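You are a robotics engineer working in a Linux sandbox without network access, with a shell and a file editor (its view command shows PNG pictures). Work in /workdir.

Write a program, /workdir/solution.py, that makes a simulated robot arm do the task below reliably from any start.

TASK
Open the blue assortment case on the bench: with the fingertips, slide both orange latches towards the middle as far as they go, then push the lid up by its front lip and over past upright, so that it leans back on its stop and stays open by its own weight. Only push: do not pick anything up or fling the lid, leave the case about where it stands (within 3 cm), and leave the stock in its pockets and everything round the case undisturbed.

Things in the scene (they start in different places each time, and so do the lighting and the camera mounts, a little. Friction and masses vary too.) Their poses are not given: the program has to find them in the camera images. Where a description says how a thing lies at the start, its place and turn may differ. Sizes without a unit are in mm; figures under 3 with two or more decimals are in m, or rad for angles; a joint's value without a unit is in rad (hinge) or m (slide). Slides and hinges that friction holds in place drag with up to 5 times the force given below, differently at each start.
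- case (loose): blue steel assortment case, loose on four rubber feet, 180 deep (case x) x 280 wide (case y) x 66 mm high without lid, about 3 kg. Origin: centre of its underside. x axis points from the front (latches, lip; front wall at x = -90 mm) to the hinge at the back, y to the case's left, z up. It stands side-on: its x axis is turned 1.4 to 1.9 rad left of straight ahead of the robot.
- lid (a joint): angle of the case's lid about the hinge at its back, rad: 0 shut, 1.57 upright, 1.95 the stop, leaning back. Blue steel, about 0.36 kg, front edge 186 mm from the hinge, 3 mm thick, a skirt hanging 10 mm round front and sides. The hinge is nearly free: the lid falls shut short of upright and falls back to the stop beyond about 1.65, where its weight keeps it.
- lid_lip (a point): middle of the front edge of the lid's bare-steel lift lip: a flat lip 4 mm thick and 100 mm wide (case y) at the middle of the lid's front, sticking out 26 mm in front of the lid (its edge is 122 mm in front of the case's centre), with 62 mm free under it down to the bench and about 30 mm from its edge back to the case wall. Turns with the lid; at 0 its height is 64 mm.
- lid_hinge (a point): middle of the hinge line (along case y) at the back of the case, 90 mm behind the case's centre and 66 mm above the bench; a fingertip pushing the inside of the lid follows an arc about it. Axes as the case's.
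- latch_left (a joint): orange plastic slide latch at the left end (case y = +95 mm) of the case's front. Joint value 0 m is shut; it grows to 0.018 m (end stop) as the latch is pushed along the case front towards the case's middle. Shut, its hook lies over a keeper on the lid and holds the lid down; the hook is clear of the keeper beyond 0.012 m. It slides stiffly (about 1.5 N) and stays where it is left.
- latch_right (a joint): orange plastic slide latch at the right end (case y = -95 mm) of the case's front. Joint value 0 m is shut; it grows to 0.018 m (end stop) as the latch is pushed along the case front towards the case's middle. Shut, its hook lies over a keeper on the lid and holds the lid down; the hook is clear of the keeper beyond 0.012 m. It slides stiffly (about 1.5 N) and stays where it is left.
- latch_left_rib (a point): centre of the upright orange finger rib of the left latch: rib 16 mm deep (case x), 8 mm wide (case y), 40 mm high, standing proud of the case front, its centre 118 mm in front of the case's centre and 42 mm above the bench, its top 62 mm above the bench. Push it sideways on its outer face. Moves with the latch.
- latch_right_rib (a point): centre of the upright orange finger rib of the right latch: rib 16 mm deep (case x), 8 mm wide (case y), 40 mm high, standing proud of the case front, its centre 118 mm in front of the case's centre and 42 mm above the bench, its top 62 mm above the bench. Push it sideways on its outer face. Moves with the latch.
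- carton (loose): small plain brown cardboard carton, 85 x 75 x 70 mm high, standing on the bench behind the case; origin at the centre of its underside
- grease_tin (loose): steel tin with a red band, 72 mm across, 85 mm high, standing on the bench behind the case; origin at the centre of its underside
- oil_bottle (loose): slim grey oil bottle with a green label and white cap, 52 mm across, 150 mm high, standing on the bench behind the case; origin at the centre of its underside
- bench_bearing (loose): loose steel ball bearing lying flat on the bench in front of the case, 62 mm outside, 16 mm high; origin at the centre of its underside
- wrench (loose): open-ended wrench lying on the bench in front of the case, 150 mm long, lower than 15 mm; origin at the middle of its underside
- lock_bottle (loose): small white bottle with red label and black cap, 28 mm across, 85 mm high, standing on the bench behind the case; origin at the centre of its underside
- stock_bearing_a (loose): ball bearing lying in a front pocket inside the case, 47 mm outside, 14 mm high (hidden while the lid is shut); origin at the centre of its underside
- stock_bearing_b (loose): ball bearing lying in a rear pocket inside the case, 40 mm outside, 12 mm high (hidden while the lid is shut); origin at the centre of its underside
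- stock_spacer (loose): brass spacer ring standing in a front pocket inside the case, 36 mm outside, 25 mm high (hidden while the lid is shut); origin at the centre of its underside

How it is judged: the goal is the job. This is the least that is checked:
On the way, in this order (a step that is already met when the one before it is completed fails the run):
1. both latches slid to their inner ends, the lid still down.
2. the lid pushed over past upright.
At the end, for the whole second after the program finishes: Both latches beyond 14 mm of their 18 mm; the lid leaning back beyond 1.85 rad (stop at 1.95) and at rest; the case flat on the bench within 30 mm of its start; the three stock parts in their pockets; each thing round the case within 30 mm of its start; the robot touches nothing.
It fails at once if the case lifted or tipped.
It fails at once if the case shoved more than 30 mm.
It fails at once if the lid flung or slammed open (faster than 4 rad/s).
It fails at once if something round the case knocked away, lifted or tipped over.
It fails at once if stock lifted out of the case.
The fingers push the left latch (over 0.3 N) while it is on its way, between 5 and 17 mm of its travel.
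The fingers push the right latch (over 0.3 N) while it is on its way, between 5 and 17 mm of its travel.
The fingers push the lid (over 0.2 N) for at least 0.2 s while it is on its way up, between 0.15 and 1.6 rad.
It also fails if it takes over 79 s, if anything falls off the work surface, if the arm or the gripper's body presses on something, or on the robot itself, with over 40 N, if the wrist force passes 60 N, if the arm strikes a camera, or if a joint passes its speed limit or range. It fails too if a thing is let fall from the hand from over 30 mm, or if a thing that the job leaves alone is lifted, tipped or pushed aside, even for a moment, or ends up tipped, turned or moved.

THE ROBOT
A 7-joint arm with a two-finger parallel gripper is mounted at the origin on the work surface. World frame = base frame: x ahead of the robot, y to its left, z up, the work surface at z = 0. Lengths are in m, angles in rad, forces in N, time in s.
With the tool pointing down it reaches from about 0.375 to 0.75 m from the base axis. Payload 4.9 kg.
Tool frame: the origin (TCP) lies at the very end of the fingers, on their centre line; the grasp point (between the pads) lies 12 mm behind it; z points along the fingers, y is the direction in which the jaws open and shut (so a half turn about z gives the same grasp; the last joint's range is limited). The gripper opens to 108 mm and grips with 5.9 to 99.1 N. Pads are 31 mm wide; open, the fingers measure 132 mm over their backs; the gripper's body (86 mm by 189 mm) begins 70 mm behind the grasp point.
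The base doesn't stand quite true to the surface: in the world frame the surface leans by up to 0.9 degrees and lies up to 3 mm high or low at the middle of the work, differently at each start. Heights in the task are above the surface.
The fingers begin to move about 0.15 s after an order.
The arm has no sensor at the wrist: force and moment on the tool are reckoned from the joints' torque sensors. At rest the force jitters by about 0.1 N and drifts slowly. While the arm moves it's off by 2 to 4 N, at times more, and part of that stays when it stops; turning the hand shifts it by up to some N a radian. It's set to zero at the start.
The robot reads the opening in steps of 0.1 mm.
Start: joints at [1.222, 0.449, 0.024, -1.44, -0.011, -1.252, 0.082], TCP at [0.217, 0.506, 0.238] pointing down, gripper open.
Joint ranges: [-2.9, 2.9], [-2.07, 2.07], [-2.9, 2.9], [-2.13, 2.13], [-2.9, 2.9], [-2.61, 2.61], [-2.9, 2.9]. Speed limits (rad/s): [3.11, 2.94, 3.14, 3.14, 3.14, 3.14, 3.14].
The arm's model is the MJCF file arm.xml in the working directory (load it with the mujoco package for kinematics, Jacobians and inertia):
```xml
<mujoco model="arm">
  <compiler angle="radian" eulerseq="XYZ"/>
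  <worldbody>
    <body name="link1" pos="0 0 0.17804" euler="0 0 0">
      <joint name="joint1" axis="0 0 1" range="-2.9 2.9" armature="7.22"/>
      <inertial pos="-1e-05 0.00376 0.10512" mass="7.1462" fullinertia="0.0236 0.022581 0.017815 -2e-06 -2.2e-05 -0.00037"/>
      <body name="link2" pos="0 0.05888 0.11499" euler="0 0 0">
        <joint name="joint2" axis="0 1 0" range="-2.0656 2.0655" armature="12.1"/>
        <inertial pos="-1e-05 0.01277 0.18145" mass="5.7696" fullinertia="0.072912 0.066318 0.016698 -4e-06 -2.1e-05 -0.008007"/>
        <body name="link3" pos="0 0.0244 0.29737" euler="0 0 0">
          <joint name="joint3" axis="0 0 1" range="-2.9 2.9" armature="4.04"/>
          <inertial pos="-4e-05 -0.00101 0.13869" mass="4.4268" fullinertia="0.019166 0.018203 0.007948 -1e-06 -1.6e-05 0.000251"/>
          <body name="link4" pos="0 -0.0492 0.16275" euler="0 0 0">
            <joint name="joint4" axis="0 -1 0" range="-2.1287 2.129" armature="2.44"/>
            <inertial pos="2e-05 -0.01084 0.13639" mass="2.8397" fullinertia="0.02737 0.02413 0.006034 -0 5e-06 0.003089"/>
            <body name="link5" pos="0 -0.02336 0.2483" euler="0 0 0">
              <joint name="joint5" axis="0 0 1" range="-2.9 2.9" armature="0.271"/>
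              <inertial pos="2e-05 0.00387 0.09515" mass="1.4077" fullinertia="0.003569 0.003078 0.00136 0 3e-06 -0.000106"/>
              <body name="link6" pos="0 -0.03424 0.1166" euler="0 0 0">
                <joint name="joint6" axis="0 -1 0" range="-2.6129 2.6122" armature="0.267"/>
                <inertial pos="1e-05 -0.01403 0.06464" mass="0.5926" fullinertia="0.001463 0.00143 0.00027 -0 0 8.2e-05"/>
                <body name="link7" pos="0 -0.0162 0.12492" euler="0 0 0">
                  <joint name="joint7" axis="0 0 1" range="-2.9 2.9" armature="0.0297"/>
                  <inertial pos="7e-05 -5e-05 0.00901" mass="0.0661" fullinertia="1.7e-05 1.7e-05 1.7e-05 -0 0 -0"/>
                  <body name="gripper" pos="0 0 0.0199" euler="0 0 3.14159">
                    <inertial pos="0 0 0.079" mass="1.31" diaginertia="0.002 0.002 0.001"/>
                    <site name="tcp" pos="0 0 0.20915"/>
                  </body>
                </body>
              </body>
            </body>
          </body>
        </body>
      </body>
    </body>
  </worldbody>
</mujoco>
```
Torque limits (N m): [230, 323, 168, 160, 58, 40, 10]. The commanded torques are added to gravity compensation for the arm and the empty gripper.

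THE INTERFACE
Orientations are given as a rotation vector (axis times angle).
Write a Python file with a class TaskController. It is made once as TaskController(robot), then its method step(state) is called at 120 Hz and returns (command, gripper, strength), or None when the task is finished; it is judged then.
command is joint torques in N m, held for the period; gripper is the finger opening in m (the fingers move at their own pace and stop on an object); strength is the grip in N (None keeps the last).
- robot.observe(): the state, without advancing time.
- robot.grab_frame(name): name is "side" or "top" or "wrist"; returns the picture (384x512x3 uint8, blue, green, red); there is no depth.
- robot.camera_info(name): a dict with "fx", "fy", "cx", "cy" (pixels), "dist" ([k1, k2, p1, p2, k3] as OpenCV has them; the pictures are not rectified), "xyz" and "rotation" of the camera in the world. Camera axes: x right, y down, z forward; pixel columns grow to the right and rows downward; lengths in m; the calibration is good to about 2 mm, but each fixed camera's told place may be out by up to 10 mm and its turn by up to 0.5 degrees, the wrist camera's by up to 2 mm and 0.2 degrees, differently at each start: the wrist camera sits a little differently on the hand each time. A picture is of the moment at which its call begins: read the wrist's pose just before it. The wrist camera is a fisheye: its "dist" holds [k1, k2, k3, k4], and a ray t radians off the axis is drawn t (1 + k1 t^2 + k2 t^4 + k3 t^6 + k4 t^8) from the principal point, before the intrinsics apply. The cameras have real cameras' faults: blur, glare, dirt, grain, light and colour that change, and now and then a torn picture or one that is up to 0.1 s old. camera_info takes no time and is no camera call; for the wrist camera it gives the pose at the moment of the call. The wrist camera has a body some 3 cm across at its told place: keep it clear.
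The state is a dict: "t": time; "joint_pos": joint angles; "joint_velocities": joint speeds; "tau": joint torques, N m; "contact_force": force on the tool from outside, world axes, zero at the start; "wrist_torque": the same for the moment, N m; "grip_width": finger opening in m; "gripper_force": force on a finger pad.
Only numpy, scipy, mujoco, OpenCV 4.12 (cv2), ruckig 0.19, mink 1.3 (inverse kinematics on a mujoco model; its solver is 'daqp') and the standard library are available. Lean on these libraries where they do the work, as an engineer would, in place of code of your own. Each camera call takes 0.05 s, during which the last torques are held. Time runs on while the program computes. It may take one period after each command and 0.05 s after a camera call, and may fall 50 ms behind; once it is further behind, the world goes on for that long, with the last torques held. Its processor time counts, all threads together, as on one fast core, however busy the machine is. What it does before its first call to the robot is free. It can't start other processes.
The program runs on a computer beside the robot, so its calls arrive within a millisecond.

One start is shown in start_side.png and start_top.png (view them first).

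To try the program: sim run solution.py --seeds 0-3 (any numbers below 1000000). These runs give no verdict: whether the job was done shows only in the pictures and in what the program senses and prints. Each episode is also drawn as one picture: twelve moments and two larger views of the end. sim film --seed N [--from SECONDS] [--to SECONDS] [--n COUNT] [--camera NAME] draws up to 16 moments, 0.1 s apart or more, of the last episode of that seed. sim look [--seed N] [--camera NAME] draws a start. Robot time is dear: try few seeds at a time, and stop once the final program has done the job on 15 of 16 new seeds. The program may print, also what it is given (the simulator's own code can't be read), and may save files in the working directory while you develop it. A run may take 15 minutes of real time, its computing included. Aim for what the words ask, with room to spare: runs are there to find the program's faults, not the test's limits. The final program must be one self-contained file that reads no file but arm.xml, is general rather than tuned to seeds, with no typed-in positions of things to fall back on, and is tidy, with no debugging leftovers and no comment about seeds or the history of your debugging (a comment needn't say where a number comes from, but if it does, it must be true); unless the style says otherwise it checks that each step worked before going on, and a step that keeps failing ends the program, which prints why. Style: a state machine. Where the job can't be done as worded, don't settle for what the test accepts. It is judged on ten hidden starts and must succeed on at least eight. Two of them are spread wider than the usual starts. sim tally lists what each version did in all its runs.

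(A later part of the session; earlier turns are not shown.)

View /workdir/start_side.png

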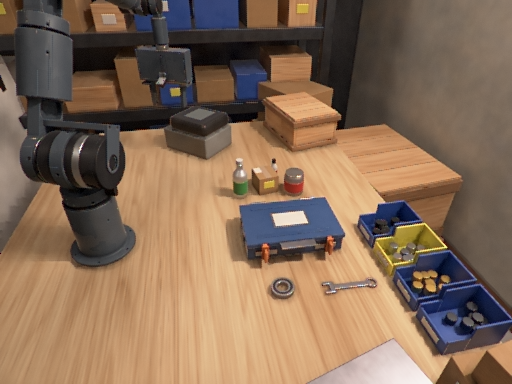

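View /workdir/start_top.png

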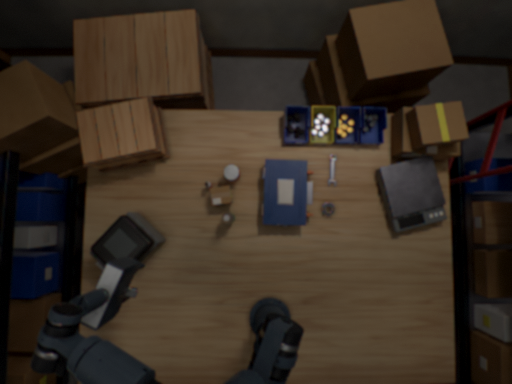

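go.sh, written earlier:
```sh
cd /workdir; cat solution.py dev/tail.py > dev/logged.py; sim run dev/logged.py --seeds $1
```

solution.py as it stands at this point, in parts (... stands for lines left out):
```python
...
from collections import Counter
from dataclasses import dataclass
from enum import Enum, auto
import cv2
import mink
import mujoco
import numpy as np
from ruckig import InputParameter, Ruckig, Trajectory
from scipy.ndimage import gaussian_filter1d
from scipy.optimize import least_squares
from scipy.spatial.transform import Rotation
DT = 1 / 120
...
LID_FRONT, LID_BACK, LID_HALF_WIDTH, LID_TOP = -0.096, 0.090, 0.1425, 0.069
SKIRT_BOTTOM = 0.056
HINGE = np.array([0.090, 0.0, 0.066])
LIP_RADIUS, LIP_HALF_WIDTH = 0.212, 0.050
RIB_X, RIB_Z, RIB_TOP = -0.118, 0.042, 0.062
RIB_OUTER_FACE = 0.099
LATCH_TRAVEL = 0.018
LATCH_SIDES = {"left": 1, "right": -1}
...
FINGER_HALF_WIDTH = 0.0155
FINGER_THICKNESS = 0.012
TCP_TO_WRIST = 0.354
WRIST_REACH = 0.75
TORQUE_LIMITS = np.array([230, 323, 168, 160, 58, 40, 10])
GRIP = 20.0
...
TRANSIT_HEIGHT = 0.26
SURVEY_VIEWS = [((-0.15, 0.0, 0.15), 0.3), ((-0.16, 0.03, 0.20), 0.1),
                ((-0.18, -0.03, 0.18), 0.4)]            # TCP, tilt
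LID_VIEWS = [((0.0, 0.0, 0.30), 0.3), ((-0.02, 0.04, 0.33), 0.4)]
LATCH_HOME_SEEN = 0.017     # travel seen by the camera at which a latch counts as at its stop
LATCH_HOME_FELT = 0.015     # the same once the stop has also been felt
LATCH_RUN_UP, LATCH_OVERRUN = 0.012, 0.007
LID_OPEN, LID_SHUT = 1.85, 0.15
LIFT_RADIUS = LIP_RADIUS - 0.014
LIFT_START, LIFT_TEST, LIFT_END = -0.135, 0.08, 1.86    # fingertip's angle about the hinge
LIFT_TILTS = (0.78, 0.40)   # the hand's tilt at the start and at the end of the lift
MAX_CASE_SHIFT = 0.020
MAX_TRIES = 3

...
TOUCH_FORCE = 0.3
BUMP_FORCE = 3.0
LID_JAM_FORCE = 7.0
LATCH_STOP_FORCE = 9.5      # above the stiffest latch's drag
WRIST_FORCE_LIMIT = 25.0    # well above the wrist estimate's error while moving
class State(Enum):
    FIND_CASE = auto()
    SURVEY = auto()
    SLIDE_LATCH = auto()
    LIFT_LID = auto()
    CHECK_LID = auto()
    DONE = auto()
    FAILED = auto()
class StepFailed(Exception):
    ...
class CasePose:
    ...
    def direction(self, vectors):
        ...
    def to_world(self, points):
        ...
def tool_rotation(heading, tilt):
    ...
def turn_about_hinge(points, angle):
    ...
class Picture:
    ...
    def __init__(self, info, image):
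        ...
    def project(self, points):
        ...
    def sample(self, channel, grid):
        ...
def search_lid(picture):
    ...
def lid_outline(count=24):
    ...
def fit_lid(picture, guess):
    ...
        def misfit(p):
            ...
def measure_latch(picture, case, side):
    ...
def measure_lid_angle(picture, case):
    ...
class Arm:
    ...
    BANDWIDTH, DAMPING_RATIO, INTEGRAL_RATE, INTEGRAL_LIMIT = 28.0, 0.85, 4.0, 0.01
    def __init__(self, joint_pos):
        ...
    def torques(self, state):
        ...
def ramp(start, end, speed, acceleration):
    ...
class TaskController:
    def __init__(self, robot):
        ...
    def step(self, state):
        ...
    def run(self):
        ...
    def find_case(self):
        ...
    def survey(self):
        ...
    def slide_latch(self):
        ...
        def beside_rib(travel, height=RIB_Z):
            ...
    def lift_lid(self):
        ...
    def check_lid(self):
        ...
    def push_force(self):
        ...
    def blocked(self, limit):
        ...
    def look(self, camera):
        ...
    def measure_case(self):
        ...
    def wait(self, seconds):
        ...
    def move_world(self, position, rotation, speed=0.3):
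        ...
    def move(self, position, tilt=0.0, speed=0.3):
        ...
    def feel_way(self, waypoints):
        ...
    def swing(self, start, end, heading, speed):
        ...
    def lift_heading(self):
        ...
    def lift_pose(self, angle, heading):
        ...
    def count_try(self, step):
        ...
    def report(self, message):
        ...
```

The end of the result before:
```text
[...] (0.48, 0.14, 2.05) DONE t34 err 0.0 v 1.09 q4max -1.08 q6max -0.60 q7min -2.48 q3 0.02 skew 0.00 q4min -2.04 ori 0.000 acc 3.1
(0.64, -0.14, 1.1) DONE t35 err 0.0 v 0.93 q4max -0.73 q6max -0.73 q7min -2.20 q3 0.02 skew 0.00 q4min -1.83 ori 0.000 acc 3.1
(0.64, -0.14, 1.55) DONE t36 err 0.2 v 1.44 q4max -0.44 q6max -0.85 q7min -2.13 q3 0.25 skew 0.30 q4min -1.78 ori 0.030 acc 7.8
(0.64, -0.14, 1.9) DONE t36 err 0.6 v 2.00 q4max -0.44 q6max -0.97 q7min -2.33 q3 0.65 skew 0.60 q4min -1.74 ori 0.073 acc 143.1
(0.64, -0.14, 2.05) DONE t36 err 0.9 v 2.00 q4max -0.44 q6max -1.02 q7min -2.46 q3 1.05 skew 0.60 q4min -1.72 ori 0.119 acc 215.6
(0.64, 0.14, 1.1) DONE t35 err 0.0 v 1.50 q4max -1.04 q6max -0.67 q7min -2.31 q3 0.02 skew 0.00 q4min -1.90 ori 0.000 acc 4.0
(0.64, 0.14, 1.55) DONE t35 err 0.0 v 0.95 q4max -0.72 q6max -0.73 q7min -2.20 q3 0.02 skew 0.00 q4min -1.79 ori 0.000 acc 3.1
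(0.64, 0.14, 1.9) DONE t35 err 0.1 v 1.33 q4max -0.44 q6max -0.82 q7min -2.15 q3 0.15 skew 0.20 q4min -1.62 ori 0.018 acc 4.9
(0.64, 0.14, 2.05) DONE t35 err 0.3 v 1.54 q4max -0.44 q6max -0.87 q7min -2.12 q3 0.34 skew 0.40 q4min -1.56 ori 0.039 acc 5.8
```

```bash
cd /workdir; sed -i 's/^LID_OPEN, LID_SHUT = 1.85, 0.15/LID_OPEN, LID_SHUT = 1.85, 0.3/' solution.py
cat > dev/fault_tail.py <<'E'
_B2=TaskController
class TaskController(_B2):
    n=0
    def survey(s):
        nxt=yield from super().survey(); s.n+=1
        if s.n==1: s.case=CasePose(s.case.to_world([0,-0.025,0]),s.case.yaw); print('INJECT offset')
        if s.n==3: print('INJECT lift with right latch shut'); return State.LIFT_LID
        return nxt
    def lift_heading(s): return s.case.yaw-0.45
E
cat solution.py dev/tail.py dev/fault_tail.py > dev/fault.py; sim run dev/fault.py --seeds 7
```

```text
seed 7: ran (48.74 s, 0.08 s of it while the program computed)
  peaks (forces smoothed over 0.04 s; joint_speed as a share of its limit): {'wrist_N': 10.28, 'joint_speed': 0.33}
  printed:
      5.1 s SURVEY: latches at 1.6 and 3.0 mm, case moved 0.0 mm
    INJECT offset
      7.0 s SLIDE_LATCH: the fingers bumped into something
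      9.6 s SURVEY: latches at 1.9 and 3.0 mm, case moved 0.1 mm
     15.0 s SLIDE_LATCH: left latch pushed, stop felt
     17.9 s SURVEY: latches at 17.9 and 2.9 mm, case moved 0.1 mm
    INJECT lift with right latch shut
     21.9 s LIFT_LID: the lid resists
     26.2 s SURVEY: latches at 17.9 and 3.1 mm, case moved 0.1 mm
     31.4 s SLIDE_LATCH: right latch pushed, stop felt
     34.4 s SURVEY: latches at 18.0 and 18.8 mm, case moved 0.1 mm
     47.4 s CHECK_LID: the lid rests open at 1.92 rad
    tag 400188 CasePose(origin=array([0.60152797, 0.01293166, 0.00218013]), yaw=np.float64(1.3209242365775362))
seed 7 drawn, picture: /workdir/pics/film_13_7.png
1 run
```

View /workdir/pics/film_13_7.png

```bash
cd /workdir; cat solution.py; awk 'length>100' solution.py
```

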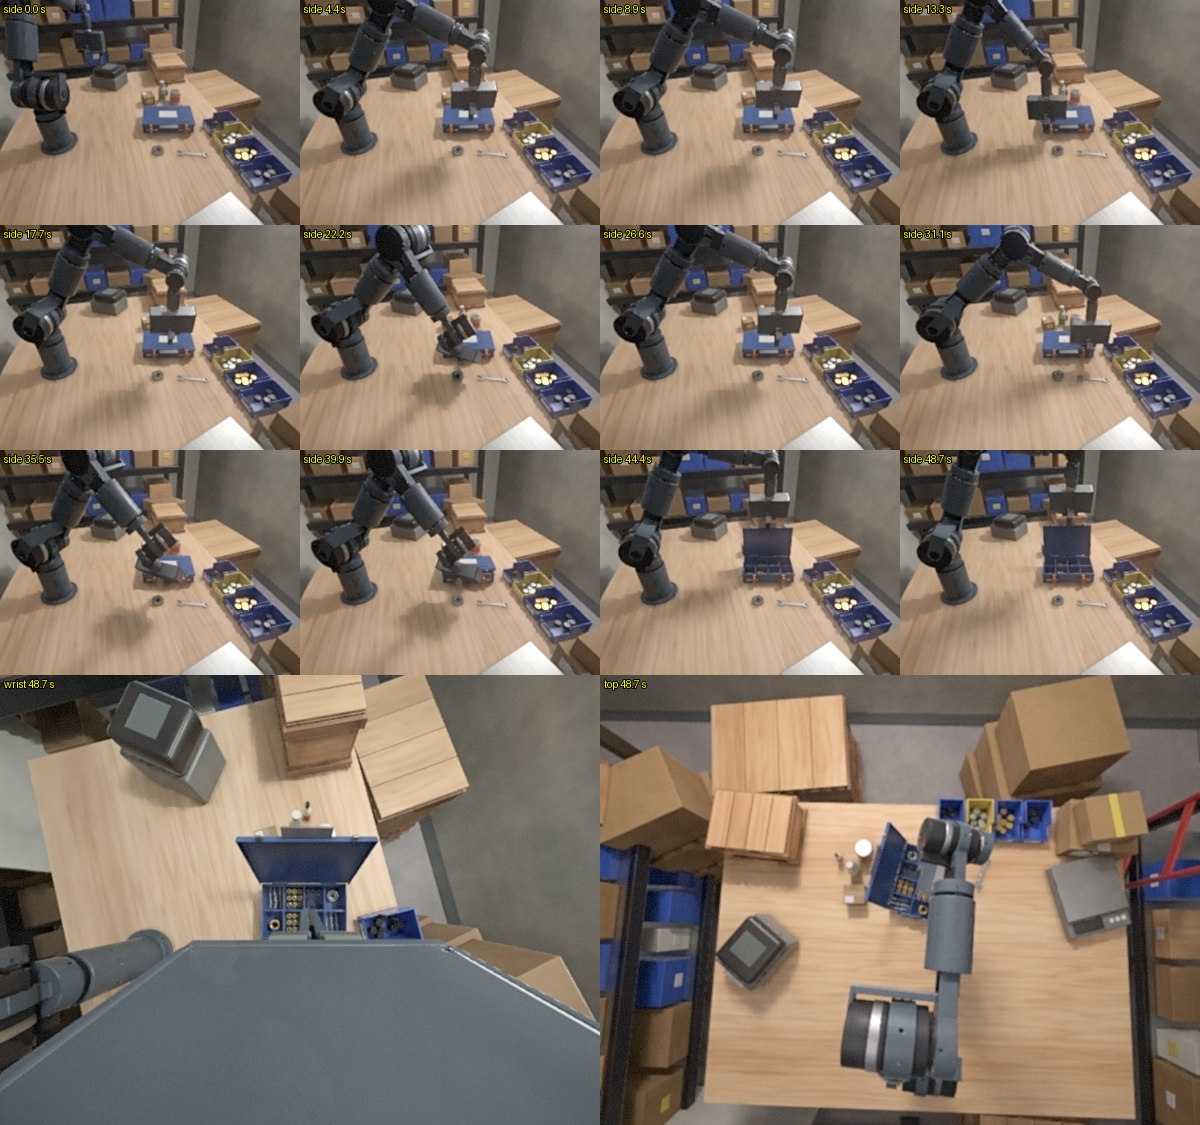

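```text
"""Open the blue assortment case: slide both latches in, then push the lid over.

    FIND_CASE -> SURVEY -> LIFT_LID -> CHECK_LID -> DONE
                  |  ^
                  v  |
               SLIDE_LATCH

A push that did not work leads back to SURVEY; a step that keeps failing, to FAILED.
Each state is a generator that yields once per control period and returns the
next state. The fingers stay shut and are used as a single pusher. Positions
are in metres and in the case's frame unless they are called world.
"""
from collections import Counter
from dataclasses import dataclass
from enum import Enum, auto

import cv2
import mink
import mujoco
import numpy as np
from ruckig import InputParameter, Ruckig, Trajectory
from scipy.ndimage import gaussian_filter1d
from scipy.optimize import least_squares
from scipy.spatial.transform import Rotation

DT = 1 / 120

# The case.
LID_FRONT, LID_BACK, LID_HALF_WIDTH, LID_TOP = -0.096, 0.090, 0.1425, 0.069
SKIRT_BOTTOM = 0.056
HINGE = np.array([0.090, 0.0, 0.066])
LIP_RADIUS, LIP_HALF_WIDTH = 0.212, 0.050
RIB_X, RIB_Z, RIB_TOP = -0.118, 0.042, 0.062
RIB_OUTER_FACE = 0.099
LATCH_TRAVEL = 0.018
LATCH_SIDES = {"left": 1, "right": -1}

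# The robot.
FINGER_HALF_WIDTH = 0.0155
FINGER_THICKNESS = 0.012
TCP_TO_WRIST = 0.354
WRIST_REACH = 0.75
TORQUE_LIMITS = np.array([230, 323, 168, 160, 58, 40, 10])
GRIP = 20.0

# The job.
TRANSIT_HEIGHT = 0.26
SURVEY_VIEWS = [((-0.15, 0.0, 0.15), 0.3), ((-0.16, 0.03, 0.20), 0.1),
                ((-0.18, -0.03, 0.18), 0.4)]            # TCP, tilt
LID_VIEWS = [((0.0, 0.0, 0.30), 0.3), ((-0.02, 0.04, 0.33), 0.4)]
LATCH_HOME_SEEN = 0.017     # travel seen by the camera at which a latch counts as at its stop
LATCH_HOME_FELT = 0.015     # the same once the stop has also been felt
LATCH_RUN_UP, LATCH_OVERRUN = 0.012, 0.007
LID_OPEN, LID_SHUT = 1.85, 0.3
LIFT_RADIUS = LIP_RADIUS - 0.014
LIFT_START, LIFT_TEST, LIFT_END = -0.135, 0.08, 1.86    # fingertip's angle about the hinge
LIFT_TILTS = (0.78, 0.40)   # the hand's tilt at the start and at the end of the lift
MAX_CASE_SHIFT = 0.020
MAX_TRIES = 3

# Pushing forces, N.
TOUCH_FORCE = 0.3
BUMP_FORCE = 3.0
LID_JAM_FORCE = 7.0
LATCH_STOP_FORCE = 9.5      # above the stiffest latch's drag
WRIST_FORCE_LIMIT = 25.0    # well above the wrist estimate's error while moving


class State(Enum):
    FIND_CASE = auto()
    SURVEY = auto()
    SLIDE_LATCH = auto()
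    LIFT_LID = auto()
    CHECK_LID = auto()
    DONE = auto()
    FAILED = auto()


class StepFailed(Exception):
    """A step cannot be completed; the message says why."""


@dataclass
class CasePose:
    origin: np.ndarray
    yaw: float

    def direction(self, vectors):
        return Rotation.from_euler("z", self.yaw).apply(vectors)

    def to_world(self, points):
        return self.origin + self.direction(points)


def tool_rotation(heading, tilt):
    """Fingers pointing down, then swung by `tilt` towards the world direction `heading`."""
    return Rotation.from_euler("ZYX", [heading, -tilt, np.pi])


def turn_about_hinge(points, angle):
    """Where points of the shut lid lie when it is open by `angle`."""
    return HINGE + Rotation.from_euler("y", angle).apply(np.asarray(points) - HINGE)


# ---------------------------------------------------------------- vision

class Picture:
    """A camera frame together with the calibration it was taken with."""

    def __init__(self, info, image):
        self.info = info
        b, g, r = cv2.split(image.astype(np.float32))
        self.blue = (b - r) / (b + r + 10)
        self.orange = (r - g) / (r + g + 10)

    def project(self, points):
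        """Pixels of world points, given as an array of any shape (..., 3)."""
        c = self.info
        rays = (points.reshape(-1, 3) - c["xyz"]) @ Rotation.from_rotvec(c["rotation"]).as_matrix()
        matrix = np.array([[c["fx"], 0, c["cx"]], [0, c["fy"], c["cy"]], [0, 0, 1.0]])
        dist = np.asarray(c["dist"], float)
        model = cv2.fisheye if len(dist) == 4 else cv2
        pixels = model.projectPoints(rays[None], np.zeros(3), np.zeros(3), matrix, dist)[0]
        return pixels.reshape(*points.shape[:-1], 2)

    def sample(self, channel, grid):
        """Values of a colour channel at a grid (rows, columns, 3) of world points."""
        return cv2.remap(channel, self.project(grid).astype(np.float32), None,
                         cv2.INTER_LINEAR, borderMode=cv2.BORDER_REPLICATE)


def search_lid(picture):
    """Rough pose of the shut case from a lid-sized blue rectangle within reach, or None."""
    cell = 0.005
    x, y = np.meshgrid(np.arange(0.1, 1.0, cell), np.arange(-0.6, 0.6, cell))
    blue = picture.sample(picture.blue, np.dstack([x, y, np.full_like(x, LID_TOP)]))
    blue = np.clip((blue - np.median(blue)) / 0.35, 0, 1)
    reachable = ((np.hypot(x, y) > 0.3) & (np.hypot(x, y) < 0.75)).astype(np.uint8)
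    u, v = np.meshgrid(*[np.arange(-44, 45) * cell] * 2)
    best_score, best = 0.5, None
    for yaw in np.arange(0.9, 2.31, 0.05):
        cos, sin = np.cos(yaw), np.sin(yaw)
        beyond = np.maximum(np.abs(u * cos + v * sin) - (LID_BACK - LID_FRONT) / 2,
                            np.abs(v * cos - u * sin) - LID_HALF_WIDTH)
        inside, outside = (beyond > -0.04) & (beyond < 0), (beyond > 0) & (beyond < 0.025)
        template = (inside / inside.sum() - outside / outside.sum()).astype(np.float32)
        _, score, _, (col, row) = cv2.minMaxLoc(cv2.filter2D(blue, -1, template), reachable)
        if score > best_score:
            best_score, best = score, CasePose(np.array([x[row, col], y[row, col], 0.0]), yaw)
    return best


def lid_outline(count=24):
    """Points on the front, back, left and right edges of the shut lid, and outward normals."""
    along = np.linspace(0.05, 0.95, count)
    x = LID_FRONT + along * (LID_BACK - LID_FRONT)
    y = (2 * along - 1) * LID_HALF_WIDTH
    edges = [(LID_FRONT, y), (LID_BACK, y), (x, LID_HALF_WIDTH), (x, -LID_HALF_WIDTH)]
    points = np.array([np.stack(np.broadcast_arrays(ex, ey, LID_TOP), -1) for ex, ey in edges])
    normals = np.repeat([[-1.0, 0, 0], [1, 0, 0], [0, 1, 0], [0, -1, 0]], count, axis=0)
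    return points.reshape(-1, 3), normals


def fit_lid(picture, guess):
    """Pose of the case fitted to the shut lid's edges, or None if they don't support it."""
    points, normals = lid_outline()
    pose = guess
    for span in (0.030, 0.010, 0.004):
        offsets = np.linspace(-span, span, 61)
        origins, outward = pose.to_world(points), pose.direction(normals)
        blue = picture.sample(picture.blue, origins[:, None] + offsets[:, None] * outward[:, None])
        drop = -gaussian_filter1d(blue, 0.0012 / (offsets[1] - offsets[0]), axis=1, order=1)
        rays = origins + offsets[drop.argmax(axis=1), None] * outward - picture.info["xyz"]

        def misfit(p):
            trial = CasePose(p[:3], p[3])
            depth = (p[2] + LID_TOP - picture.info["xyz"][2]) / rays[:, 2]
            seen = picture.info["xyz"] + depth[:, None] * rays
            return np.sum((seen - trial.to_world(points)) * trial.direction(normals), axis=1)

        fit = least_squares(misfit, [*pose.origin, pose.yaw], loss="cauchy", f_scale=span / 6,
                            max_nfev=25)
        pose = CasePose(fit.x[:3], fit.x[3])
    support = (np.abs(fit.fun) < 0.0015).reshape(4, -1).mean(axis=1)
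    plausible = support.min() > 0.4 and support.mean() > 0.7 and abs(pose.origin[2]) < 0.010
    return pose if plausible else None


def measure_latch(picture, case, side):
    """Travel of a latch, read from the outer edge of its rib's top, or None if not seen."""
    step, window = 0.00025, 20
    travel, x = np.meshgrid(np.arange(-0.014, 0.032, step), RIB_X - np.linspace(0, 0.005, 6))
    grid = np.dstack([x, side * (RIB_OUTER_FACE - travel), np.full_like(x, RIB_TOP)])
    orange = picture.sample(picture.orange, case.to_world(grid.reshape(-1, 3)).reshape(grid.shape))
    kernel = np.r_[np.ones(window), -np.ones(window)] / window
    rise = np.convolve(orange.mean(axis=0), kernel, "valid")
    edge = rise.argmax()
    if rise[edge] < 0.04 or edge in (0, len(rise) - 1):
        return None
    return travel[0, edge + window] - step / 2


def measure_lid_angle(picture, case):
    """Angle at which the lid's free edges best match the picture, or None if none does."""
    points, normals = lid_outline()
    front = (normals[:, 0] < 0) & (np.abs(points[:, 1]) > LIP_HALF_WIDTH + 0.01)
    sides = (normals[:, 1] != 0) & (points[:, 0] < 0)
    points[sides, 2] = SKIRT_BOTTOM             # seen from inside, the skirts are the outline
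    offsets = np.array([-0.005, -0.002, 0.002, 0.005])
    probes = points[:, None] + offsets[:, None] * normals[:, None]
    angles = np.arange(0, 2.2, 0.02)
    grid = np.array([case.to_world(turn_about_hinge(probes.reshape(-1, 3), a)) for a in angles])
    blue = picture.sample(picture.blue, grid).reshape(len(angles), *probes.shape[:2])
    drop = blue @ -np.sign(offsets) / 2
    score = np.minimum(drop[:, front].mean(axis=1), drop[:, sides].mean(axis=1))
    return angles[score.argmax()] if score.max() > 0.08 else None


# ---------------------------------------------------------------- motion

class Arm:
    """Turns a stream of TCP poses into joint torques (differential IK, computed torque)."""

    BANDWIDTH, DAMPING_RATIO, INTEGRAL_RATE, INTEGRAL_LIMIT = 28.0, 0.85, 4.0, 0.01

    def __init__(self, joint_pos):
        self.model = mujoco.MjModel.from_xml_path("arm.xml")
        self.model.opt.gravity[:] = 0           # the robot adds gravity compensation
        self.model.opt.disableflags |= mujoco.mjtDisableBit.mjDSBL_CONSTRAINT
        self.model.joint("joint4").range[1] = -0.4      # never straighten the elbow
        self.data = mujoco.MjData(self.model)
        self.reference = mink.Configuration(self.model, joint_pos)
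        # At the edges of reach the hand leans rather than leaving its path.
        self.tcp_task = mink.FrameTask("tcp", "site", position_cost=1.0, orientation_cost=0.05)
        self.elbow_task = mink.PostureTask(self.model, cost=[0, 0, 0.03, 0, 0, 0, 0], gain=0.02)
        self.elbow_task.set_target(joint_pos)
        self.limits = [mink.ConfigurationLimit(self.model, gain=0.05, min_distance_from_limits=0.04),
                       mink.VelocityLimit(self.model, {f"joint{i}": 2.0 for i in range(1, 8)})]
        self.velocity, self.integral = np.zeros(7), np.zeros(7)
        start = self.reference.get_transform_frame_to_world("tcp", "site")
        self.position = start.translation().copy()
        self.rotation = Rotation.from_matrix(start.rotation().as_matrix())

    def torques(self, state):
        """Advance the reference towards (position, rotation) and track it."""
        self.tcp_task.set_target(mink.SE3.from_rotation_and_translation(
            mink.SO3.from_matrix(self.rotation.as_matrix()), self.position))
        velocity = mink.solve_ik(self.reference, [self.tcp_task, self.elbow_task], DT, "daqp",
                                 damping=1e-6, limits=self.limits)
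        error = self.reference.q - state["joint_pos"]
        self.integral = np.clip(self.integral + self.INTEGRAL_RATE * error * DT,
                                -self.INTEGRAL_LIMIT, self.INTEGRAL_LIMIT)
        self.data.qpos[:], self.data.qvel[:] = state["joint_pos"], velocity
        self.data.qacc[:] = (
            np.clip((velocity - self.velocity) / DT, -10, 10)
            + self.BANDWIDTH ** 2 * (error + self.integral)
            + 2 * self.DAMPING_RATIO * self.BANDWIDTH * (velocity - state["joint_velocities"]))
        mujoco.mj_inverse(self.model, self.data)
        self.reference.integrate_inplace(velocity, DT)
        self.velocity = velocity
        return np.clip(self.data.qfrc_inverse, -0.8 * TORQUE_LIMITS, 0.8 * TORQUE_LIMITS)


def ramp(start, end, speed, acceleration):
    """Jerk-limited run of one coordinate from rest to rest, one value per control period."""
    move = InputParameter(1)
    move.current_position, move.target_position = [start], [end]
    move.max_velocity, move.max_acceleration = [speed], [acceleration]
    move.max_jerk = [6 * acceleration]
    trajectory = Trajectory(1)
    Ruckig(1).calculate(move, trajectory)
    for t in np.arange(DT, trajectory.duration + DT, DT):
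        yield trajectory.at_time(t)[0][0]


# ---------------------------------------------------------------- the job

class TaskController:
    def __init__(self, robot):
        cv2.setNumThreads(1)
        self.robot = robot
        self.sensed = robot.observe()
        self.arm = Arm(self.sensed["joint_pos"])
        self.tries = Counter()
        self.case = None
        self.case_start = None
        self.latch = None
        self.stop_felt = dict.fromkeys(LATCH_SIDES, False)
        self.state = State.FIND_CASE
        self.machine = self.run()

    def step(self, state):
        self.sensed = state
        next(self.machine, None)
        if self.state in (State.DONE, State.FAILED):
            return None
        return self.arm.torques(self.sensed), 0.0, GRIP

    def run(self):
        handlers = {State.FIND_CASE: self.find_case, State.SURVEY: self.survey,
                    State.SLIDE_LATCH: self.slide_latch, State.LIFT_LID: self.lift_lid,
                    State.CHECK_LID: self.check_lid}
        try:
            while self.state in handlers:
                self.state = yield from handlers[self.state]()
        except StepFailed as reason:
            self.report(f"giving up: {reason}")
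            yield from self.wait(0.3)
            self.state = State.FAILED

    # States.

    def find_case(self):
        """Find the case roughly with a fixed camera and bring the hand over it."""
        for camera in ("top", "top", "top", "side", "side"):
            self.case = search_lid((yield from self.look(camera)))
            if self.case is not None:
                break
        else:
            raise StepFailed("neither fixed camera shows the case")
        yield from self.move((SURVEY_VIEWS[0][0][0], 0, TRANSIT_HEIGHT))
        return State.SURVEY

    def survey(self):
        """Measure the case and both latches with the wrist camera; choose what comes next."""
        for position, tilt in SURVEY_VIEWS * 2:
            yield from self.move(position, tilt)
            travel = yield from self.measure_case()
            if travel is not None:
                break
        else:
            raise StepFailed("the wrist camera cannot make out the shut lid and its latches")
        if self.case_start is None:
            self.case_start = self.case
        shift = np.linalg.norm((self.case.origin - self.case_start.origin)[:2])
        self.report(f"latches at {1e3 * travel['left']:.1f} and {1e3 * travel['right']:.1f} mm, "
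                    f"case moved {1e3 * shift:.1f} mm")
        if shift > MAX_CASE_SHIFT:
            raise StepFailed("the case slides away when it is pushed")
        for latch in LATCH_SIDES:
            if travel[latch] < (LATCH_HOME_FELT if self.stop_felt[latch] else LATCH_HOME_SEEN):
                self.latch = latch
                return State.SLIDE_LATCH
        return State.LIFT_LID

    def slide_latch(self):
        """Push a latch's rib inwards with the back of a finger until its stop is felt."""
        self.count_try(f"sliding the {self.latch} latch")
        side = LATCH_SIDES[self.latch]
        rotation = tool_rotation(self.case.yaw, 0.0)

        def beside_rib(travel, height=RIB_Z):
            """World TCP place at which the finger's rear edge overlaps the rib by 11 mm."""
            return self.case.to_world((RIB_X + 0.003 - FINGER_HALF_WIDTH,
                                       side * (RIB_OUTER_FACE + FINGER_THICKNESS - travel), height))

        clear = RIB_TOP + 0.03
        yield from self.move_world(beside_rib(-LATCH_RUN_UP, clear), rotation)
        if not (yield from self.feel_way([beside_rib(-LATCH_RUN_UP)])):
            return State.SURVEY
        felt = False
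        for travel in ramp(-LATCH_RUN_UP, LATCH_TRAVEL + LATCH_OVERRUN, 0.012, 0.1):
            self.arm.position = beside_rib(travel)
            yield
            felt = self.blocked(LATCH_STOP_FORCE)
            if felt:
                break
        self.stop_felt[self.latch] = felt
        self.report(f"{self.latch} latch pushed, {'stop felt' if felt else 'no stop felt'}")
        yield from self.move_world(beside_rib(travel - LATCH_RUN_UP), rotation, speed=0.05)
        yield from self.move_world(beside_rib(travel - LATCH_RUN_UP, clear), rotation)
        return State.SURVEY

    def lift_lid(self):
        """Reach under the lip and carry it on the fingertips until the lid tips onto its stop."""
        self.count_try("lifting the lid")
        heading = self.lift_heading()
        under, rotation = self.lift_pose(LIFT_START, heading)
        before = under + self.case.direction([-0.030, 0, 0.013])
        above = before + [0, 0, 0.05]
        yield from self.move_world(above, rotation)
        if not (yield from self.feel_way([before, under])):
            return State.SURVEY

        angle, free = yield from self.swing(LIFT_START, LIFT_TEST, heading, speed=0.15)
        carried = self.push_force() > TOUCH_FORCE
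        if free and carried:
            angle, free = yield from self.swing(angle, LIFT_END, heading, speed=0.45)
            if free:
                return State.CHECK_LID

        self.report("the lid is not on the fingertips" if free else "the lid resists")
        yield from self.swing(angle, LIFT_START, heading, speed=0.3)
        for position in (before, above):
            yield from self.move_world(position, rotation, speed=0.08)
        return State.SURVEY

    def check_lid(self):
        """Draw back and see whether the lid stays on its stop by itself."""
        angle = None
        for position, tilt in LID_VIEWS * MAX_TRIES:
            yield from self.move(position, tilt, speed=0.2)
            angle = measure_lid_angle((yield from self.look("wrist")), self.case)
            if angle is not None and angle > LID_OPEN:
                self.report(f"the lid rests open at {angle:.2f} rad")
                return State.DONE
            if angle is not None and angle < LID_SHUT:
                self.report("the lid has fallen shut")
                return State.SURVEY
        raise StepFailed("the wrist camera cannot make out the opened lid" if angle is None
                         else f"the lid stands at {angle:.2f} rad, short of its stop")

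    # Sensing.

    def push_force(self):
        """Force on the shut fingers; the pad reading is about half of it."""
        return 2 * self.sensed["gripper_force"]

    def blocked(self, limit):
        """Whether the fingers push harder than `limit`, or the hand presses on something."""
        return (self.push_force() > limit
                or np.linalg.norm(self.sensed["contact_force"]) > WRIST_FORCE_LIMIT)

    def look(self, camera):
        """Take a picture, having stood still for longer than a frame can be stale."""
        yield from self.wait(0.25)
        picture = Picture(self.robot.camera_info(camera), self.robot.grab_frame(camera))
        self.sensed = self.robot.observe()
        return picture

    def measure_case(self):
        """Update the case's pose and return the latches' travel, once two pictures agree."""
        previous = None
        for _ in range(3):
            picture = yield from self.look("wrist")
            case = fit_lid(picture, self.case)
            if case is None:
                continue
            travel = [measure_latch(picture, case, side) for side in LATCH_SIDES.values()]
            if None in travel:
                continue
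            reading = np.r_[case.origin, travel]
            if previous is not None and np.abs(reading - previous).max() < 0.0015:
                self.case = case
                return dict(zip(LATCH_SIDES, (reading + previous)[3:] / 2))
            previous = reading
        return None

    # Moving.

    def wait(self, seconds):
        for _ in range(round(seconds / DT)):
            yield

    def move_world(self, position, rotation, speed=0.3):
        """Straight move of the TCP to a world pose."""
        start, start_rotation = self.arm.position, self.arm.rotation
        turn = (start_rotation.inv() * rotation).as_rotvec()
        length = max(np.linalg.norm(position - start), 0.3 * np.linalg.norm(turn), 1e-3)
        for share in ramp(0, 1, speed / length, 0.6 / length):
            self.arm.position = start + share * (position - start)
            self.arm.rotation = start_rotation * Rotation.from_rotvec(share * turn)
            yield

    def move(self, position, tilt=0.0, speed=0.3):
        """Straight move to a place in the case's frame, the hand square to the case."""
        yield from self.move_world(self.case.to_world(position),
                                   tool_rotation(self.case.yaw, tilt), speed)

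    def feel_way(self, waypoints):
        """Go slowly through world points. On a bump, go back the same way and return False."""
        passed = []
        for position in waypoints:
            passed.append(self.arm.position)
            for _ in self.move_world(position, self.arm.rotation, speed=0.05):
                yield
                if self.blocked(BUMP_FORCE):
                    self.report("the fingers bumped into something")
                    for back in reversed(passed):
                        yield from self.move_world(back, self.arm.rotation, speed=0.05)
                    return False
        return True

    def swing(self, start, end, heading, speed):
        """Follow the lip's arc, stopping if the lid resists going up. Returns (angle, got there)."""
        for angle in ramp(start, end, speed, 0.25):
            self.arm.position, self.arm.rotation = self.lift_pose(angle, heading)
            yield
            if end > start and self.blocked(LID_JAM_FORCE):
                return angle, False
        return end, True

    def lift_heading(self):
        """Heading of the tilted hand: square to the case, or swung until the wrist can reach."""
        for heading in self.case.yaw - np.linspace(0, 0.6, 13):
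            position, rotation = self.lift_pose(LIFT_START, heading)
            wrist = position - rotation.apply([0, 0, TCP_TO_WRIST])
            if np.hypot(*wrist[:2]) < WRIST_REACH:
                break
        return heading

    def lift_pose(self, angle, heading):
        """World TCP pose that puts the fingertips' upper edge on the lip's arc at `angle`."""
        share = np.clip(angle / LIFT_END, 0, 1)
        share = share * share * (3 - 2 * share)     # eased, so the hand turns without a jolt
        rotation = tool_rotation(heading + share * (self.case.yaw - heading),
                                 np.interp(share, (0, 1), LIFT_TILTS))
        edge = self.case.to_world(turn_about_hinge(HINGE - [LIFT_RADIUS, 0, 0], angle))
        return edge - rotation.apply([FINGER_HALF_WIDTH, 0, 0]), rotation

    # Book-keeping.

    def count_try(self, step):
        self.tries[step] += 1
        if self.tries[step] > MAX_TRIES:
            raise StepFailed(f"{step} failed {MAX_TRIES} times")

    def report(self, message):
        print(f"{self.sensed['t']:5.1f} s {self.state.name}: {message}")
        self.limits = [mink.ConfigurationLimit(self.model, gain=0.05, min_distance_from_limits=0.04),
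        """Follow the lip's arc, stopping if the lid resists going up. Returns (angle, got there)."""
```

```bash
cd /workdir; python3 - <<'E'
s=open('solution.py').read()
def rep(a,b):
    global s
    assert s.count(a)==1,a
    s=s.replace(a,b)
rep('''self.limits = [mink.ConfigurationLimit(self.model, gain=0.05, min_distance_from_limits=0.04),
                       mink''','''self.limits = [
            mink.ConfigurationLimit(self.model, gain=0.05, min_distance_from_limits=0.04),
            mink''')
rep("Follow the lip's arc, stopping if the lid resists going up. Returns (angle, got there).","Follow the lip's arc unless the lid resists going up. Returns (angle, got there).")
rep('TRANSIT_HEIGHT = 0.26\n','OVERHEAD = (-0.15, 0.0, 0.26)   # TCP; high enough to pass over the things behind the case\n')
rep('self.move((SURVEY_VIEWS[0][0][0], 0, TRANSIT_HEIGHT))','self.move(OVERHEAD)')
open('solution.py','w').write(s)
E
sim run solution.py --seeds 1000-1007
```

```text
seed 1000: ran (37.7 s, 0.1 s of it while the program computed)
  peaks (forces smoothed over 0.04 s; joint_speed as a share of its limit): {'wrist_N': 11.54, 'joint_speed': 0.33}
  printed:
      5.2 s SURVEY: latches at -0.6 and 1.0 mm, case moved 0.0 mm
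     10.5 s SLIDE_LATCH: left latch pushed, stop felt
     13.4 s SURVEY: latches at 16.4 and 1.1 mm, case moved 0.1 mm
     18.6 s SLIDE_LATCH: right latch pushed, stop felt
     23.3 s SURVEY: latches at 17.5 and 18.8 mm, case moved 0.3 mm
     36.4 s CHECK_LID: the lid rests open at 1.96 rad
seed 1001: ran (35.69 s, 0.11 s of it while the program computed)
  peaks (forces smoothed over 0.04 s; joint_speed as a share of its limit): {'wrist_N': 9.35, 'joint_speed': 0.28}
  printed:
      5.1 s SURVEY: latches at 2.1 and 1.1 mm, case moved 0.0 mm
     10.4 s SLIDE_LATCH: left latch pushed, stop felt
     13.4 s SURVEY: latches at 19.4 and 1.0 mm, case moved 0.1 mm
     18.5 s SLIDE_LATCH: right latch pushed, stop felt
     21.5 s SURVEY: latches at 19.4 and 17.6 mm, case moved 0.2 mm
     34.4 s CHECK_LID: the lid rests open at 1.94 rad
seed 1002: ran (39.18 s, 0.1 s of it while the program computed)
  peaks (forces smoothed over 0.04 s; joint_speed as a share of its limit): {'wrist_N': 9.23, 'joint_speed': 0.31}
  printed:
      6.7 s SURVEY: latches at 1.8 and 2.0 mm, case moved 0.0 mm
     12.0 s SLIDE_LATCH: left latch pushed, stop felt
     16.7 s SURVEY: latches at 18.4 and 2.0 mm, case moved 0.1 mm
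     22.0 s SLIDE_LATCH: right latch pushed, stop felt
     24.9 s SURVEY: latches at 17.9 and 17.5 mm, case moved 0.2 mm
     37.9 s CHECK_LID: the lid rests open at 1.94 rad
seed 1003: ran (35.91 s, 0.11 s of it while the program computed)
  peaks (forces smoothed over 0.04 s; joint_speed as a share of its limit): {'wrist_N': 9.19, 'joint_speed': 0.33}
  printed:
      5.4 s SURVEY: latches at 2.9 and 3.0 mm, case moved 0.0 mm
     10.7 s SLIDE_LATCH: left latch pushed, stop felt
     13.7 s SURVEY: latches at 18.9 and 2.9 mm, case moved 0.1 mm
     18.7 s SLIDE_LATCH: right latch pushed, stop felt
     21.7 s SURVEY: latches at 18.9 and 18.0 mm, case moved 0.1 mm
     34.6 s CHECK_LID: the lid rests open at 1.94 rad
seed 1004: ran (36.18 s, 0.09 s of it while the program computed)
  peaks (forces smoothed over 0.04 s; joint_speed as a share of its limit): {'wrist_N': 10.45, 'joint_speed': 0.35}
  printed:
      5.5 s SURVEY: latches at 3.0 and 4.3 mm, case moved 0.0 mm
     10.8 s SLIDE_LATCH: left latch pushed, stop felt
     13.7 s SURVEY: latches at 18.3 and 3.9 mm, case moved 0.2 mm
     19.0 s SLIDE_LATCH: right latch pushed, stop felt
     21.9 s SURVEY: latches at 18.5 and 19.8 mm, case moved 0.2 mm
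     34.9 s CHECK_LID: the lid rests open at 1.94 rad
seed 1005: ran (41.17 s, 0.08 s of it while the program computed)
  peaks (forces smoothed over 0.04 s; joint_speed as a share of its limit): {'wrist_N': 9.18, 'joint_speed': 0.28}
  printed:
      4.8 s SURVEY: latches at 0.5 and 1.8 mm, case moved 0.0 mm
     10.1 s SLIDE_LATCH: left latch pushed, stop felt
     13.1 s SURVEY: latches at 18.6 and 1.5 mm, case moved 0.1 mm
     18.2 s SLIDE_LATCH: right latch pushed, stop felt
     21.2 s SURVEY: latches at 18.6 and 17.8 mm, case moved 0.1 mm
     39.6 s CHECK_LID: giving up: the wrist camera cannot make out the opened lid
seed 1006: ran (35.62 s, 0.08 s of it while the program computed)
  peaks (forces smoothed over 0.04 s; joint_speed as a share of its limit): {'wrist_N': 9.95, 'joint_speed': 0.33}
  printed:
      5.1 s SURVEY: latches at 2.1 and 4.1 mm, case moved 0.0 mm
     10.4 s SLIDE_LATCH: left latch pushed, stop felt
     13.3 s SURVEY: latches at 19.1 and 4.1 mm, case moved 0.1 mm
     18.4 s SLIDE_LATCH: right latch pushed, stop felt
     21.4 s SURVEY: latches at 19.0 and 19.1 mm, case moved 0.1 mm
     34.3 s CHECK_LID: the lid rests open at 1.94 rad
seed 1007: ran (35.3 s, 0.09 s of it while the program computed)
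  peaks (forces smoothed over 0.04 s; joint_speed as a share of its limit): {'wrist_N': 10.71, 'joint_speed': 0.33}
  printed:
      4.7 s SURVEY: latches at -0.2 and 1.1 mm, case moved 0.0 mm
     10.1 s SLIDE_LATCH: left latch pushed, stop felt
     13.0 s SURVEY: latches at 17.5 and 1.3 mm, case moved 0.1 mm
     18.1 s SLIDE_LATCH: right latch pushed, stop felt
     21.1 s SURVEY: latches at 17.9 and 18.3 mm, case moved 0.1 mm
     34.0 s CHECK_LID: the lid rests open at 1.94 rad
seed 1000 drawn, picture: /workdir/pics/film_21_1000.png
seed 1001 drawn, picture: /workdir/pics/film_21_1001.png
seed 1002 drawn, picture: /workdir/pics/film_21_1002.png
seed 1003 drawn, picture: /workdir/pics/film_21_1003.png
seed 1004 drawn, picture: /workdir/pics/film_21_1004.png
seed 1005 drawn, picture: /workdir/pics/film_21_1005.png
seed 1006 drawn, picture: /workdir/pics/film_21_1006.png
seed 1007 drawn, picture: /workdir/pics/film_21_1007.png
8 run
```

View /workdir/pics/film_21_1005.png

```bash
cd /workdir; bash dev/go.sh 1005,1002
```

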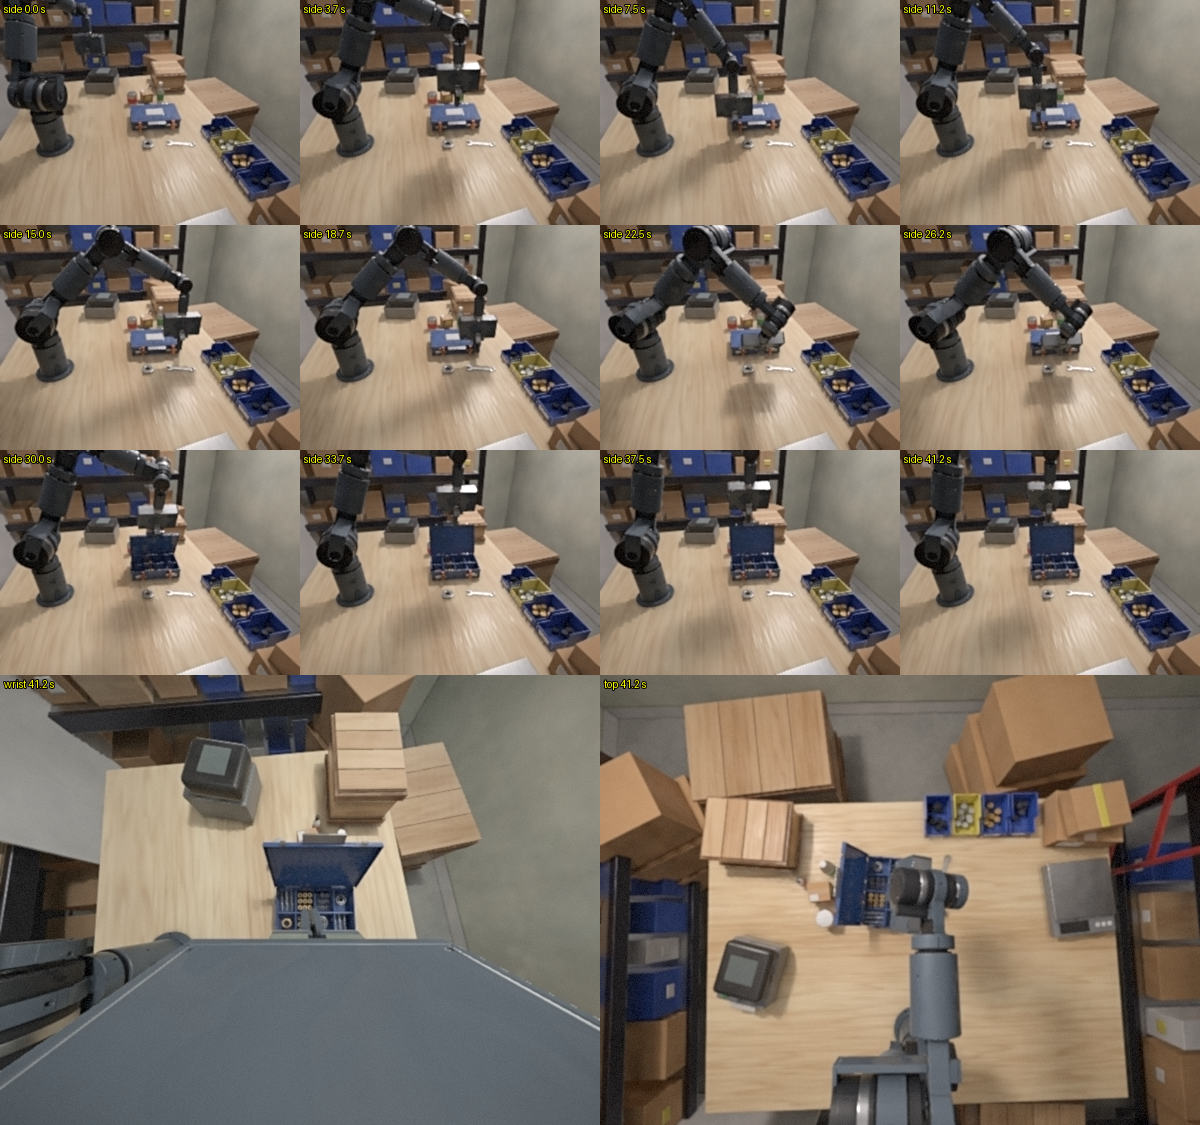

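```text
seed 1005: ran (41.18 s, 0.1 s of it while the program computed)
  peaks (forces smoothed over 0.04 s; joint_speed as a share of its limit): {'wrist_N': 9.12, 'joint_speed': 0.28}
  printed:
      4.9 s SURVEY: latches at 0.5 and 1.8 mm, case moved 0.0 mm
     10.2 s SLIDE_LATCH: left latch pushed, stop felt
     13.1 s SURVEY: latches at 18.8 and 1.6 mm, case moved 0.1 mm
     18.2 s SLIDE_LATCH: right latch pushed, stop felt
     21.2 s SURVEY: latches at 18.6 and 17.6 mm, case moved 0.1 mm
     39.6 s CHECK_LID: giving up: the wrist camera cannot make out the opened lid
    tag 446126 CasePose(origin=array([5.56331312e-01, 1.03344230e-01, 1.68103133e-05]), yaw=np.float64(1.4575588111753364))
seed 1002: ran (39.18 s, 0.09 s of it while the program computed)
  peaks (forces smoothed over 0.04 s; joint_speed as a share of its limit): {'wrist_N': 9.18, 'joint_speed': 0.31}
  printed:
      6.7 s SURVEY: latches at 1.6 and 2.0 mm, case moved 0.0 mm
     12.0 s SLIDE_LATCH: left latch pushed, stop felt
     16.7 s SURVEY: latches at 18.4 and 2.1 mm, case moved 0.1 mm
     22.0 s SLIDE_LATCH: right latch pushed, stop felt
     24.9 s SURVEY: latches at 18.1 and 17.4 mm, case moved 0.1 mm
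     37.9 s CHECK_LID: the lid rests open at 1.94 rad
    tag 430685 CasePose(origin=array([0.52117028, 0.08467399, 0.00124785]), yaw=np.float64(1.743480650634705))
seed 1002 drawn, picture: /workdir/pics/film_23_1002.png
seed 1005 drawn, picture: /workdir/pics/film_23_1005.png
2 run
```

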